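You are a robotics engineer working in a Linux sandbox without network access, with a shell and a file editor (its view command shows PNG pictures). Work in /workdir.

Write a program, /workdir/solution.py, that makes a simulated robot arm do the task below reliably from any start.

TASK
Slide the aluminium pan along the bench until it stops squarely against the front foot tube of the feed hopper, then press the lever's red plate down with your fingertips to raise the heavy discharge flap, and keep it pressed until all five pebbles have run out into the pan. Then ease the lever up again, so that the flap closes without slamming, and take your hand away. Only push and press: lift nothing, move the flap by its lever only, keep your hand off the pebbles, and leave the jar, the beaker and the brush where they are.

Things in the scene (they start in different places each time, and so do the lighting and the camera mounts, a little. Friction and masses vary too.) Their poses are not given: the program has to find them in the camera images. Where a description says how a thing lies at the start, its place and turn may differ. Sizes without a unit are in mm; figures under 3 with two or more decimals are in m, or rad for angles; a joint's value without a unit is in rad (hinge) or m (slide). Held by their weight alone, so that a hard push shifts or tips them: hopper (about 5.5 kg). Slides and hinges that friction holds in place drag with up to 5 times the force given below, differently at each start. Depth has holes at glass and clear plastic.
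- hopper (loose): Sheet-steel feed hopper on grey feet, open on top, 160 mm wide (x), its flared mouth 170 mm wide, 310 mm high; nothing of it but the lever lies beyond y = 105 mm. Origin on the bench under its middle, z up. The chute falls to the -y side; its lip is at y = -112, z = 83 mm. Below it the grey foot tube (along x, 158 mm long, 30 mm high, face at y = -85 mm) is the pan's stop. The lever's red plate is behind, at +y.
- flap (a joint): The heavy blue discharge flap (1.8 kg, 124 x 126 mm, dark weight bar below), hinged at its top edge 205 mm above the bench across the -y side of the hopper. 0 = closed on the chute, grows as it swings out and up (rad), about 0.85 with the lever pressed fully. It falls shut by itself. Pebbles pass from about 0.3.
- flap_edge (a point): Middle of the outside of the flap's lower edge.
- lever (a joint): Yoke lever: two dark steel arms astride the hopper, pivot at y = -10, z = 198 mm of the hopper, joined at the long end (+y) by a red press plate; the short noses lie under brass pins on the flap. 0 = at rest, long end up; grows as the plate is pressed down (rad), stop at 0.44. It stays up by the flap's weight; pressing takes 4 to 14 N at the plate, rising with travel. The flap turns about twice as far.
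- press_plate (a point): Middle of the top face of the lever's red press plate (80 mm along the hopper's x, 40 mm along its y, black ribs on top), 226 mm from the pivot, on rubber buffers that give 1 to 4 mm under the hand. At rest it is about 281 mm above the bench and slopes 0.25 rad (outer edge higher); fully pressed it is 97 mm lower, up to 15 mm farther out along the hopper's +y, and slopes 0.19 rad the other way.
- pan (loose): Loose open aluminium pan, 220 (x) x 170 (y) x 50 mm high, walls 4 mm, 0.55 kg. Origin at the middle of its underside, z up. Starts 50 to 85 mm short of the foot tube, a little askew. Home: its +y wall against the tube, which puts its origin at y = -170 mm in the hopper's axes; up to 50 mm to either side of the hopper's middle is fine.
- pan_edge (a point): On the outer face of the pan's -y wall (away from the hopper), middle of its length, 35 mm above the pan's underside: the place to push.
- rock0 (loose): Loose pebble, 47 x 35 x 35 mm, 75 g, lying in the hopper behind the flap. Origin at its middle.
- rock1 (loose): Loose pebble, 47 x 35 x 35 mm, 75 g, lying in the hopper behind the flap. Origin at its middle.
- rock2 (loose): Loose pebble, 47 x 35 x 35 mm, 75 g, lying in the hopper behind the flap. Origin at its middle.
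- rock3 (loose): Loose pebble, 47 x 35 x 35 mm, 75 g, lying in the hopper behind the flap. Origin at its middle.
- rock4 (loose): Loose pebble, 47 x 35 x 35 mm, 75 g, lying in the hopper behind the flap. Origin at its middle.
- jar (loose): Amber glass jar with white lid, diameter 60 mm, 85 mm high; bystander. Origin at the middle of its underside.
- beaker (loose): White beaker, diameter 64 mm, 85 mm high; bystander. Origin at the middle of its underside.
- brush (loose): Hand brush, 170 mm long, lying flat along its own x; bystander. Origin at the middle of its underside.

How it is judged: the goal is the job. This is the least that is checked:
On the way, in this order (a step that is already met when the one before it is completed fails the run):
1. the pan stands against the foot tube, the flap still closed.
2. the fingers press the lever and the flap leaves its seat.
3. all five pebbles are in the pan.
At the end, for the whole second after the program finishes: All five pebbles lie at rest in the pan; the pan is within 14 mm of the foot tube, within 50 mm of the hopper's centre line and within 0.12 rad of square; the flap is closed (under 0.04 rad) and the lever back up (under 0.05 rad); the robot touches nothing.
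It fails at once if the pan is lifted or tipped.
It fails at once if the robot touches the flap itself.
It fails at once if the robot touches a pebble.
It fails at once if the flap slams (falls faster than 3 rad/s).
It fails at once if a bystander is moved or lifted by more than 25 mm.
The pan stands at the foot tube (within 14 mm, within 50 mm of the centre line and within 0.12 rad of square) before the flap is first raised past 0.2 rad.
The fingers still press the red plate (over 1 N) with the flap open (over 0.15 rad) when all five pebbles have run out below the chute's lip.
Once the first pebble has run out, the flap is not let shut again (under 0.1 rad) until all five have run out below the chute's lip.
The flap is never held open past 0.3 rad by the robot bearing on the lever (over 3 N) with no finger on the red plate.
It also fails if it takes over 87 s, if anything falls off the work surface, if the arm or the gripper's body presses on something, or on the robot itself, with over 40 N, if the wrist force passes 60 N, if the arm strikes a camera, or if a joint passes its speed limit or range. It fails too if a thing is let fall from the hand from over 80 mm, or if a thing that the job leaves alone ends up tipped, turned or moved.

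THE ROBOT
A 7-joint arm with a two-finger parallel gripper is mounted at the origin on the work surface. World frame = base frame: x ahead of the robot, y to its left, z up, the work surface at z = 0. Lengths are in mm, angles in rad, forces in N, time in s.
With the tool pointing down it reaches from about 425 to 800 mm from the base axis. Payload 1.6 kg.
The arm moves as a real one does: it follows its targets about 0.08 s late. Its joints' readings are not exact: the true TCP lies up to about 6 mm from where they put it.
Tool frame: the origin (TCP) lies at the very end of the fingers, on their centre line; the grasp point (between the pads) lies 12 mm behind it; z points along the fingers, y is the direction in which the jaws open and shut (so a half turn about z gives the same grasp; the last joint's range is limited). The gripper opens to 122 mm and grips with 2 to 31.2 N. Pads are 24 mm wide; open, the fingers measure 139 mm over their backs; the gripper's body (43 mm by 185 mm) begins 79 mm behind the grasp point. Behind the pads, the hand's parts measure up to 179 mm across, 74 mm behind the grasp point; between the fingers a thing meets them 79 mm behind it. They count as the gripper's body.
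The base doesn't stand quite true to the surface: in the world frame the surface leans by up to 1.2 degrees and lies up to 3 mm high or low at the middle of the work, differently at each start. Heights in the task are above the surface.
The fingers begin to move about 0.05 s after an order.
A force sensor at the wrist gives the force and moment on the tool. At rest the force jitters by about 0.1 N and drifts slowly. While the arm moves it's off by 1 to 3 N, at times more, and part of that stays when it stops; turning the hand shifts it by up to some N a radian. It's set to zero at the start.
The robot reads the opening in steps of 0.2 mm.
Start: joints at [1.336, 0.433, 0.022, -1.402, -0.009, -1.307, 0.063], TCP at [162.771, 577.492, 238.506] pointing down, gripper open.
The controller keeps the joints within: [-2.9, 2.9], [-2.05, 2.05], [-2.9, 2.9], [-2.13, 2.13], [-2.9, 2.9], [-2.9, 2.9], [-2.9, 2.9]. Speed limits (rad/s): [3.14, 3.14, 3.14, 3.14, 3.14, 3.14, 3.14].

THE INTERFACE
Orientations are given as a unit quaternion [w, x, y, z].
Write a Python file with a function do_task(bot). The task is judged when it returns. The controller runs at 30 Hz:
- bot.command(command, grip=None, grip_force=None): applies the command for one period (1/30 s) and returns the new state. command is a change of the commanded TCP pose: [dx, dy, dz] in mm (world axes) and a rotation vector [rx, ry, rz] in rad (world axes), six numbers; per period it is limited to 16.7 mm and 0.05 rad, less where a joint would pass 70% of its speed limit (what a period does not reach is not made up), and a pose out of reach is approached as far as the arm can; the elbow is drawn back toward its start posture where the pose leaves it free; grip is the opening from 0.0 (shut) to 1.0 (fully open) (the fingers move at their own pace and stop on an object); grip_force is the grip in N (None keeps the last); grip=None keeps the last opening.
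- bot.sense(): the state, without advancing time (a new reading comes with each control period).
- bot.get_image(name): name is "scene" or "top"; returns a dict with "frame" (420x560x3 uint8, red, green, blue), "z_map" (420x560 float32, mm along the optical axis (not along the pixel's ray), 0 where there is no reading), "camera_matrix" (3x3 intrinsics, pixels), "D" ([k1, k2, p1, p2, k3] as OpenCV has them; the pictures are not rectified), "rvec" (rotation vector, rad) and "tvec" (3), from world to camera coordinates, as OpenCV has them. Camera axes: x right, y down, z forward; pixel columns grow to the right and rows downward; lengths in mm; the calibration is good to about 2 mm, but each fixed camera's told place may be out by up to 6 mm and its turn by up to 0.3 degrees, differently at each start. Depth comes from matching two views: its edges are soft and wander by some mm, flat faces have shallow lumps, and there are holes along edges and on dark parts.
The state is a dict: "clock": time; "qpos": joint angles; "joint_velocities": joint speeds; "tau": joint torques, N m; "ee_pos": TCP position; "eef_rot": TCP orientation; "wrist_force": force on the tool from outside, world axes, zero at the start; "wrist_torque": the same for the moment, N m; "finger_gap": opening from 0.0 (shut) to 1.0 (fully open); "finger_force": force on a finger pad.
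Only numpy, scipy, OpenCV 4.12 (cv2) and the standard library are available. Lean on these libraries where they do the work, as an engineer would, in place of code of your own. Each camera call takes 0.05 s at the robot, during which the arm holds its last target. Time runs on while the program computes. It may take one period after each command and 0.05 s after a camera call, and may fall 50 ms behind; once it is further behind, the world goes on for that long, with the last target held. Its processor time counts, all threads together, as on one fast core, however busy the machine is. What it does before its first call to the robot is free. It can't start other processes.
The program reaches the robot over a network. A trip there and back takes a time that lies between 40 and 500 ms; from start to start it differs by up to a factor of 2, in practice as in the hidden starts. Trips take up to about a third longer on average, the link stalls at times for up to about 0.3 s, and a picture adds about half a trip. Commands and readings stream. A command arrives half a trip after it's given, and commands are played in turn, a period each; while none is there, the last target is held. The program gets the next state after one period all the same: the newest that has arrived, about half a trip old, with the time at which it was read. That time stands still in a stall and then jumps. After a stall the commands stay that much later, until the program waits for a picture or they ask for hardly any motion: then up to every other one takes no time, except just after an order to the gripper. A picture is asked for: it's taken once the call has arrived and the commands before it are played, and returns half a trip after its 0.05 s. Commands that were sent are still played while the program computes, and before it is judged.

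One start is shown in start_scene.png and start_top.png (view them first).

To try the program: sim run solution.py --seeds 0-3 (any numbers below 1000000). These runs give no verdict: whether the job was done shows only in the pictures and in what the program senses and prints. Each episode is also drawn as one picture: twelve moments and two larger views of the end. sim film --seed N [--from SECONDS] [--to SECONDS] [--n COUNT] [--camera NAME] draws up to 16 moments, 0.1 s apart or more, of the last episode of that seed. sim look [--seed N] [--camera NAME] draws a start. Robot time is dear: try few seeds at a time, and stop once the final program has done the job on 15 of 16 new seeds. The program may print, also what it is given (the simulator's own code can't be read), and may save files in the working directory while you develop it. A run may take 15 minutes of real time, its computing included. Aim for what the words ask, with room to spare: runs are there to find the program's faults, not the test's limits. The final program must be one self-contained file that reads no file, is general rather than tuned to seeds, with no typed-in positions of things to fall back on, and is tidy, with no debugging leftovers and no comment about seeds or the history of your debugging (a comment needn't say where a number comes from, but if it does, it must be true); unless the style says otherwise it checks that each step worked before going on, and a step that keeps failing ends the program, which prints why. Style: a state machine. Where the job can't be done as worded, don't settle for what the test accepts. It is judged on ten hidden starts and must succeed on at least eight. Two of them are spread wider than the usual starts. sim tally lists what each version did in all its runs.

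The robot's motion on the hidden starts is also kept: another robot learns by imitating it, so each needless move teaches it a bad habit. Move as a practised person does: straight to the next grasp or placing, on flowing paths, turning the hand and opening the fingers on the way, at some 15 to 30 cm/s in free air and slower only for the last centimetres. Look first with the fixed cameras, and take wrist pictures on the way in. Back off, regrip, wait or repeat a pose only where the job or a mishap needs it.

View /workdir/start_scene.png

View /workdir/start_top.png

```bash
cd /workdir; ls -la; sim --help; sim run --help; nproc; python3 -c "import matplotlib; print(1)"
```

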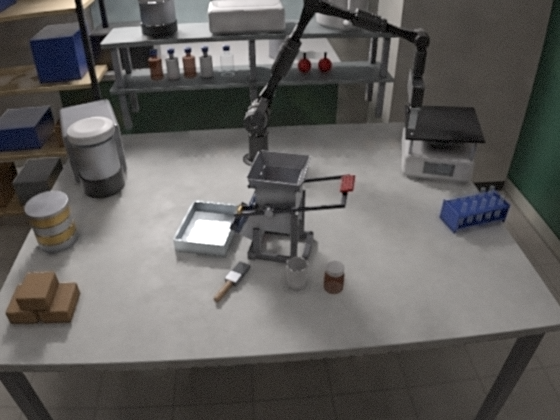

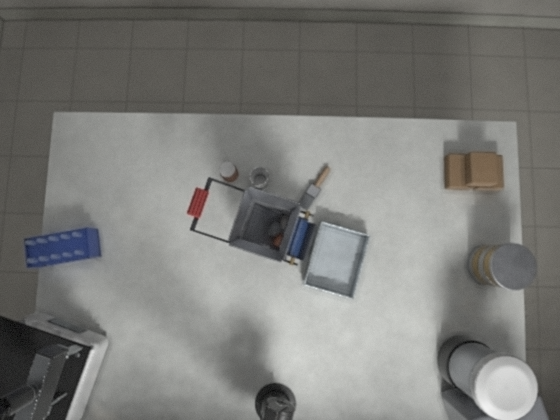

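```text
total 608
drwxr-xr-x  3 agent agent   4096 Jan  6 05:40 .
drwxr-xr-x 23 root  root    4096 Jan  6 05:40 ..
drwxr-xr-x  2 agent agent   4096 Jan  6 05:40 pics
-rw-r--r--  1 agent agent 325907 Jan  1  1970 start_scene.png
-rw-r--r--  1 agent agent 281139 Jan  1  1970 start_top.png
usage: sim [-h] {run,look,film,tally} ...

positional arguments:
  {run,look,film,tally}

options:
  -h, --help            show this help message and exit
usage: sim run [-h] [--seeds SEEDS] [--film] program

positional arguments:
  program

options:
  -h, --help     show this help message and exit
  --seeds SEEDS
  --film
4
Traceback (most recent call last):
  File "<string>", line 1, in <module>
    import matplotlib; print(1)
    ^^^^^^^^^^^^^^^^^
ModuleNotFoundError: No module named 'matplotlib'
```

```bash
cd /workdir; ls -la . pics; sim tally; mkdir -p data; cat > grab.py <<'E'
import numpy as np, pickle, time, os
def do_task(bot):
    s=bot.sense(); print(s)
    d={'state':s}
    for n in ('top','scene'):
        d[n]=[]
        for i in range(2):
            d[n].append(bot.get_image(n)); print(n,bot.sense()['clock'])
    k=int(abs(d['top'][0]['tvec'].ravel()[0])*1000)
    print('saved',k)
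    pickle.dump(d,open(f'data/g{k}.pkl','wb'))
E
sim run grab.py --seeds 0-7; ls data pics
```

```text
.:
total 608
drwxr-xr-x  3 agent agent   4096 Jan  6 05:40 .
drwxr-xr-x 23 root  root    4096 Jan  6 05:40 ..
drwxr-xr-x  2 agent agent   4096 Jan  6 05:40 pics
-rw-r--r--  1 agent agent 325907 Jan  1  1970 start_scene.png
-rw-r--r--  1 agent agent 281139 Jan  1  1970 start_top.png

pics:
total 8
drwxr-xr-x 2 agent agent 4096 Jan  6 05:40 .
drwxr-xr-x 3 agent agent 4096 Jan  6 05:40 ..
no runs yet
seed 0: ran (1.79 s)
  peaks (forces smoothed over 0.04 s; joint_speed as a share of its limit): {'wrist_N': 1.25, 'joint_speed': 0.01}
  printed:
    {'clock': 0.0, 'qpos': array([ 1.33772775,  0.44253952,  0.02604788, -1.40298493, -0.00362771,
           -1.30607242,  0.06417722]), 'joint_velocities': array([-0.00131141, -0.00432258, -0.00026943,  0.00397114,  0.00436361,
           -0.01852247,  0.00433496]), 'tau': array([-2.15136048e-01, -1.75887959e+01, -9.70954055e-01,  1.02192712e+01,
           -3.79832498e-01, -1.76228367e-01,  4.83039360e-03]), 'ee_pos': array([158.24838568, 578.9005125 , 231.98086946]), 'eef_rot': array([ 3.29581226e-04,  7.96639321e-01,  6.04422696e-01, -6.23612466e-03]), 'wrist_force': array([0., 0., 0.]), 'wrist_torque': array([-0.00248499, -0.00160738, -0.00373782]), 'finger_force': 0.0, 'finger_gap': 0.999245406824147}
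    top 0.1
    top 0.2083
    scene 0.35
    scene 0.475
    saved 2726
seed 1: ran (1.78 s)
  peaks (forces smoothed over 0.04 s; joint_speed as a share of its limit): {'wrist_N': 0.57, 'joint_speed': 0.01}
  printed:
    {'clock': 0.0, 'qpos': array([ 1.33997086,  0.43316372,  0.02562552, -1.40941052, -0.00411445,
           -1.30550866,  0.06402163]), 'joint_velocities': array([-0.01240036, -0.00224992,  0.0054221 ,  0.00591545,  0.02057018,
            0.00441608,  0.01038885]), 'tau': array([-5.24034825e-01, -2.56887473e+01, -9.71193513e-01,  7.82643755e+00,
           -3.77117524e-01, -1.78962962e-01,  4.78110418e-03]), 'ee_pos': array([156.69745263, 576.44197933, 235.12911394]), 'eef_rot': array([-4.84577783e-04,  7.95973947e-01,  6.05313015e-01, -4.62540657e-03]), 'wrist_force': array([0., 0., 0.]), 'wrist_torque': array([ 0.00368851, -0.00843915,  0.00249681]), 'finger_force': 0.0, 'finger_gap': 0.999245406824147}
    top 0.1
    top 0.2333
    scene 0.3417
    scene 0.4583
    saved 26131
seed 2: ran (1.93 s)
  peaks (forces smoothed over 0.04 s; joint_speed as a share of its limit): {'wrist_N': 2.46, 'joint_speed': 0.02}
  printed:
    {'clock': 0.0, 'qpos': array([ 1.33259978,  0.44317525,  0.02621507, -1.41066877, -0.00334784,
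           -1.30419189,  0.06401757]), 'joint_velocities': array([ 0.00510762, -0.01225597, -0.00121486,  0.01125234, -0.00971379,
            0.0055476 , -0.0154707 ]), 'tau': array([ 1.85329299e-02, -1.76869374e+01, -9.80114389e-01,  7.88086496e+00,
           -3.78147314e-01, -2.90496104e-01, -8.50941508e-04]), 'ee_pos': array([160.46153455, 575.58375316, 228.61539792]), 'eef_rot': array([ 0.00227515,  0.79808408,  0.60247761, -0.00879511]), 'wrist_force': array([0., 0., 0.]), 'wrist_torque': array([ 0.00092894,  0.00484634, -0.0026395 ]), 'finger_force': 0.0, 'finger_gap': 0.999245406824147}
    top 0.125
    top 0.2833
    scene 0.4417
    scene 0.5917
    saved 13259
seed 3: ran (1.93 s)
  peaks (forces smoothed over 0.04 s; joint_speed as a share of its limit): {'wrist_N': 1.14, 'joint_speed': 0.02}
  printed:
    {'clock': 0.0, 'qpos': array([ 1.33246553,  0.44242358,  0.02591125, -1.40264426, -0.00351124,
           -1.30384029,  0.06146315]), 'joint_velocities': array([ 0.02016947,  0.00364397,  0.00695717, -0.00196013,  0.02978351,
           -0.00902711, -0.01936256]), 'tau': array([ 2.27386450e-01, -1.76066088e+01, -8.81086577e-01,  1.01536643e+01,
           -3.77857607e-01, -1.68362794e-02,  1.10714971e-02]), 'ee_pos': array([161.50220734, 578.84022785, 232.1779861 ]), 'eef_rot': array([-5.89808870e-04,  7.97463148e-01,  6.03344662e-01, -5.23425822e-03]), 'wrist_force': array([0., 0., 0.]), 'wrist_torque': array([-0.00245487, -0.00341271, -0.00521862]), 'finger_force': 0.0, 'finger_gap': 0.999245406824147}
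    top 0.125
    top 0.2833
    scene 0.4417
    scene 0.6
    saved 11366
seed 4: ran (1.82 s)
  peaks (forces smoothed over 0.04 s; joint_speed as a share of its limit): {'wrist_N': 1.1, 'joint_speed': 0.01}
  printed:
    {'clock': 0.0, 'qpos': array([ 1.33984474,  0.44240075,  0.02593496, -1.40273407, -0.00569263,
           -1.30582068,  0.06370068]), 'joint_velocities': array([ 0.01905297, -0.00641062, -0.00281203,  0.00660143, -0.00393835,
           -0.01380532, -0.00216437]), 'tau': array([-4.17087207e-01, -1.73313774e+01, -9.58593868e-01,  1.02869736e+01,
           -3.96595944e-01, -1.50359165e-01, -2.08620212e-03]), 'ee_pos': array([157.71687916, 579.27948476, 232.2295558 ]), 'eef_rot': array([ 0.00089583,  0.79572392,  0.60563544, -0.00532448]), 'wrist_force': array([0., 0., 0.]), 'wrist_torque': array([ 0.00969316, -0.00696203,  0.01040935]), 'finger_force': 0.0, 'finger_gap': 0.999245406824147}
    top 0.1083
    top 0.2333
    scene 0.3583
    scene 0.4917
    saved 12760
seed 5: ran (1.81 s)
  peaks (forces smoothed over 0.04 s; joint_speed as a share of its limit): {'wrist_N': 1.18, 'joint_speed': 0.01}
  printed:
    {'clock': 0.0, 'qpos': array([ 1.33989018,  0.44255363,  0.02605249, -1.40275287, -0.00361277,
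           -1.30356024,  0.06395807]), 'joint_velocities': array([-0.00077031, -0.00779481,  0.00101478, -0.00464536,  0.00276939,
            0.006262  , -0.0060606 ]), 'tau': array([-5.85282833e-02, -1.77673541e+01, -9.94133949e-01,  9.96325745e+00,
           -3.83675413e-01, -5.81035596e-02,  6.99214862e-03]), 'ee_pos': array([157.16777764, 580.08917046, 232.05515002]), 'eef_rot': array([-5.64712930e-04,  7.95926998e-01,  6.05369931e-01, -5.20974324e-03]), 'wrist_force': array([0., 0., 0.]), 'wrist_torque': array([-0.00081918,  0.0021927 ,  0.00351491]), 'finger_force': 0.0, 'finger_gap': 0.999245406824147}
    top 0.1
    top 0.225
    scene 0.3583
    scene 0.4833
    saved 9299
seed 6: ran (1.87 s)
  peaks (forces smoothed over 0.04 s; joint_speed as a share of its limit): {'wrist_N': 1.37, 'joint_speed': 0.01}
  printed:
    {'clock': 0.0, 'qpos': array([ 1.34060218,  0.44250625,  0.02589222, -1.40277815, -0.00354031,
           -1.30362526,  0.06521014]), 'joint_velocities': array([-0.01416273, -0.00119462, -0.01011316,  0.01035012, -0.00743351,
           -0.02489263,  0.00517428]), 'tau': array([-2.88449804e-01, -1.74031234e+01, -1.09716610e+00,  1.01189918e+01,
           -3.75307255e-01, -1.93938336e-01,  1.08500942e-03]), 'ee_pos': array([156.80702761, 580.14223285, 232.07752106]), 'eef_rot': array([-5.45351997e-04,  7.96139953e-01,  6.05089708e-01, -5.22714765e-03]), 'wrist_force': array([0., 0., 0.]), 'wrist_torque': array([0.00426445, 0.00155188, 0.00197788]), 'finger_force': 0.0, 'finger_gap': 0.999245406824147}
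    top 0.1083
    top 0.2667
    scene 0.3917
    scene 0.5333
    saved 12210
seed 7: ran (1.87 s)
  peaks (forces smoothed over 0.04 s; joint_speed as a share of its limit): {'wrist_N': 0.09, 'joint_speed': 0.0}
  printed:
    {'clock': 0.0, 'qpos': array([ 1.33231472,  0.43318418,  0.02593618, -1.40958658, -0.0059597 ,
           -1.30359248,  0.06220726]), 'joint_velocities': array([-0.0034736 , -0.001575  , -0.00029135, -0.00019713, -0.00251614,
            0.00330769, -0.00040317]), 'tau': array([-1.51742496e-02, -2.62605270e+01, -9.51042531e-01,  7.85463726e+00,
           -4.00810823e-01, -3.49486112e-02,  9.61360783e-03]), 'ee_pos': array([161.59602516, 575.6908994 , 235.09251626]), 'eef_rot': array([-4.42664107e-04,  7.97510743e-01,  6.03294819e-01, -3.43227728e-03]), 'wrist_force': array([0., 0., 0.]), 'wrist_torque': array([-0.0052055 ,  0.00348604,  0.00944391]), 'finger_force': 0.0, 'finger_gap': 0.999245406824147}
    top 0.1083
    top 0.2583
    scene 0.4083
    scene 0.5417
    saved 5937
8 run
data:
g11366.pkl
g12210.pkl
g12760.pkl
g13259.pkl
g26131.pkl
g2726.pkl
g5937.pkl
g9299.pkl

pics:
```

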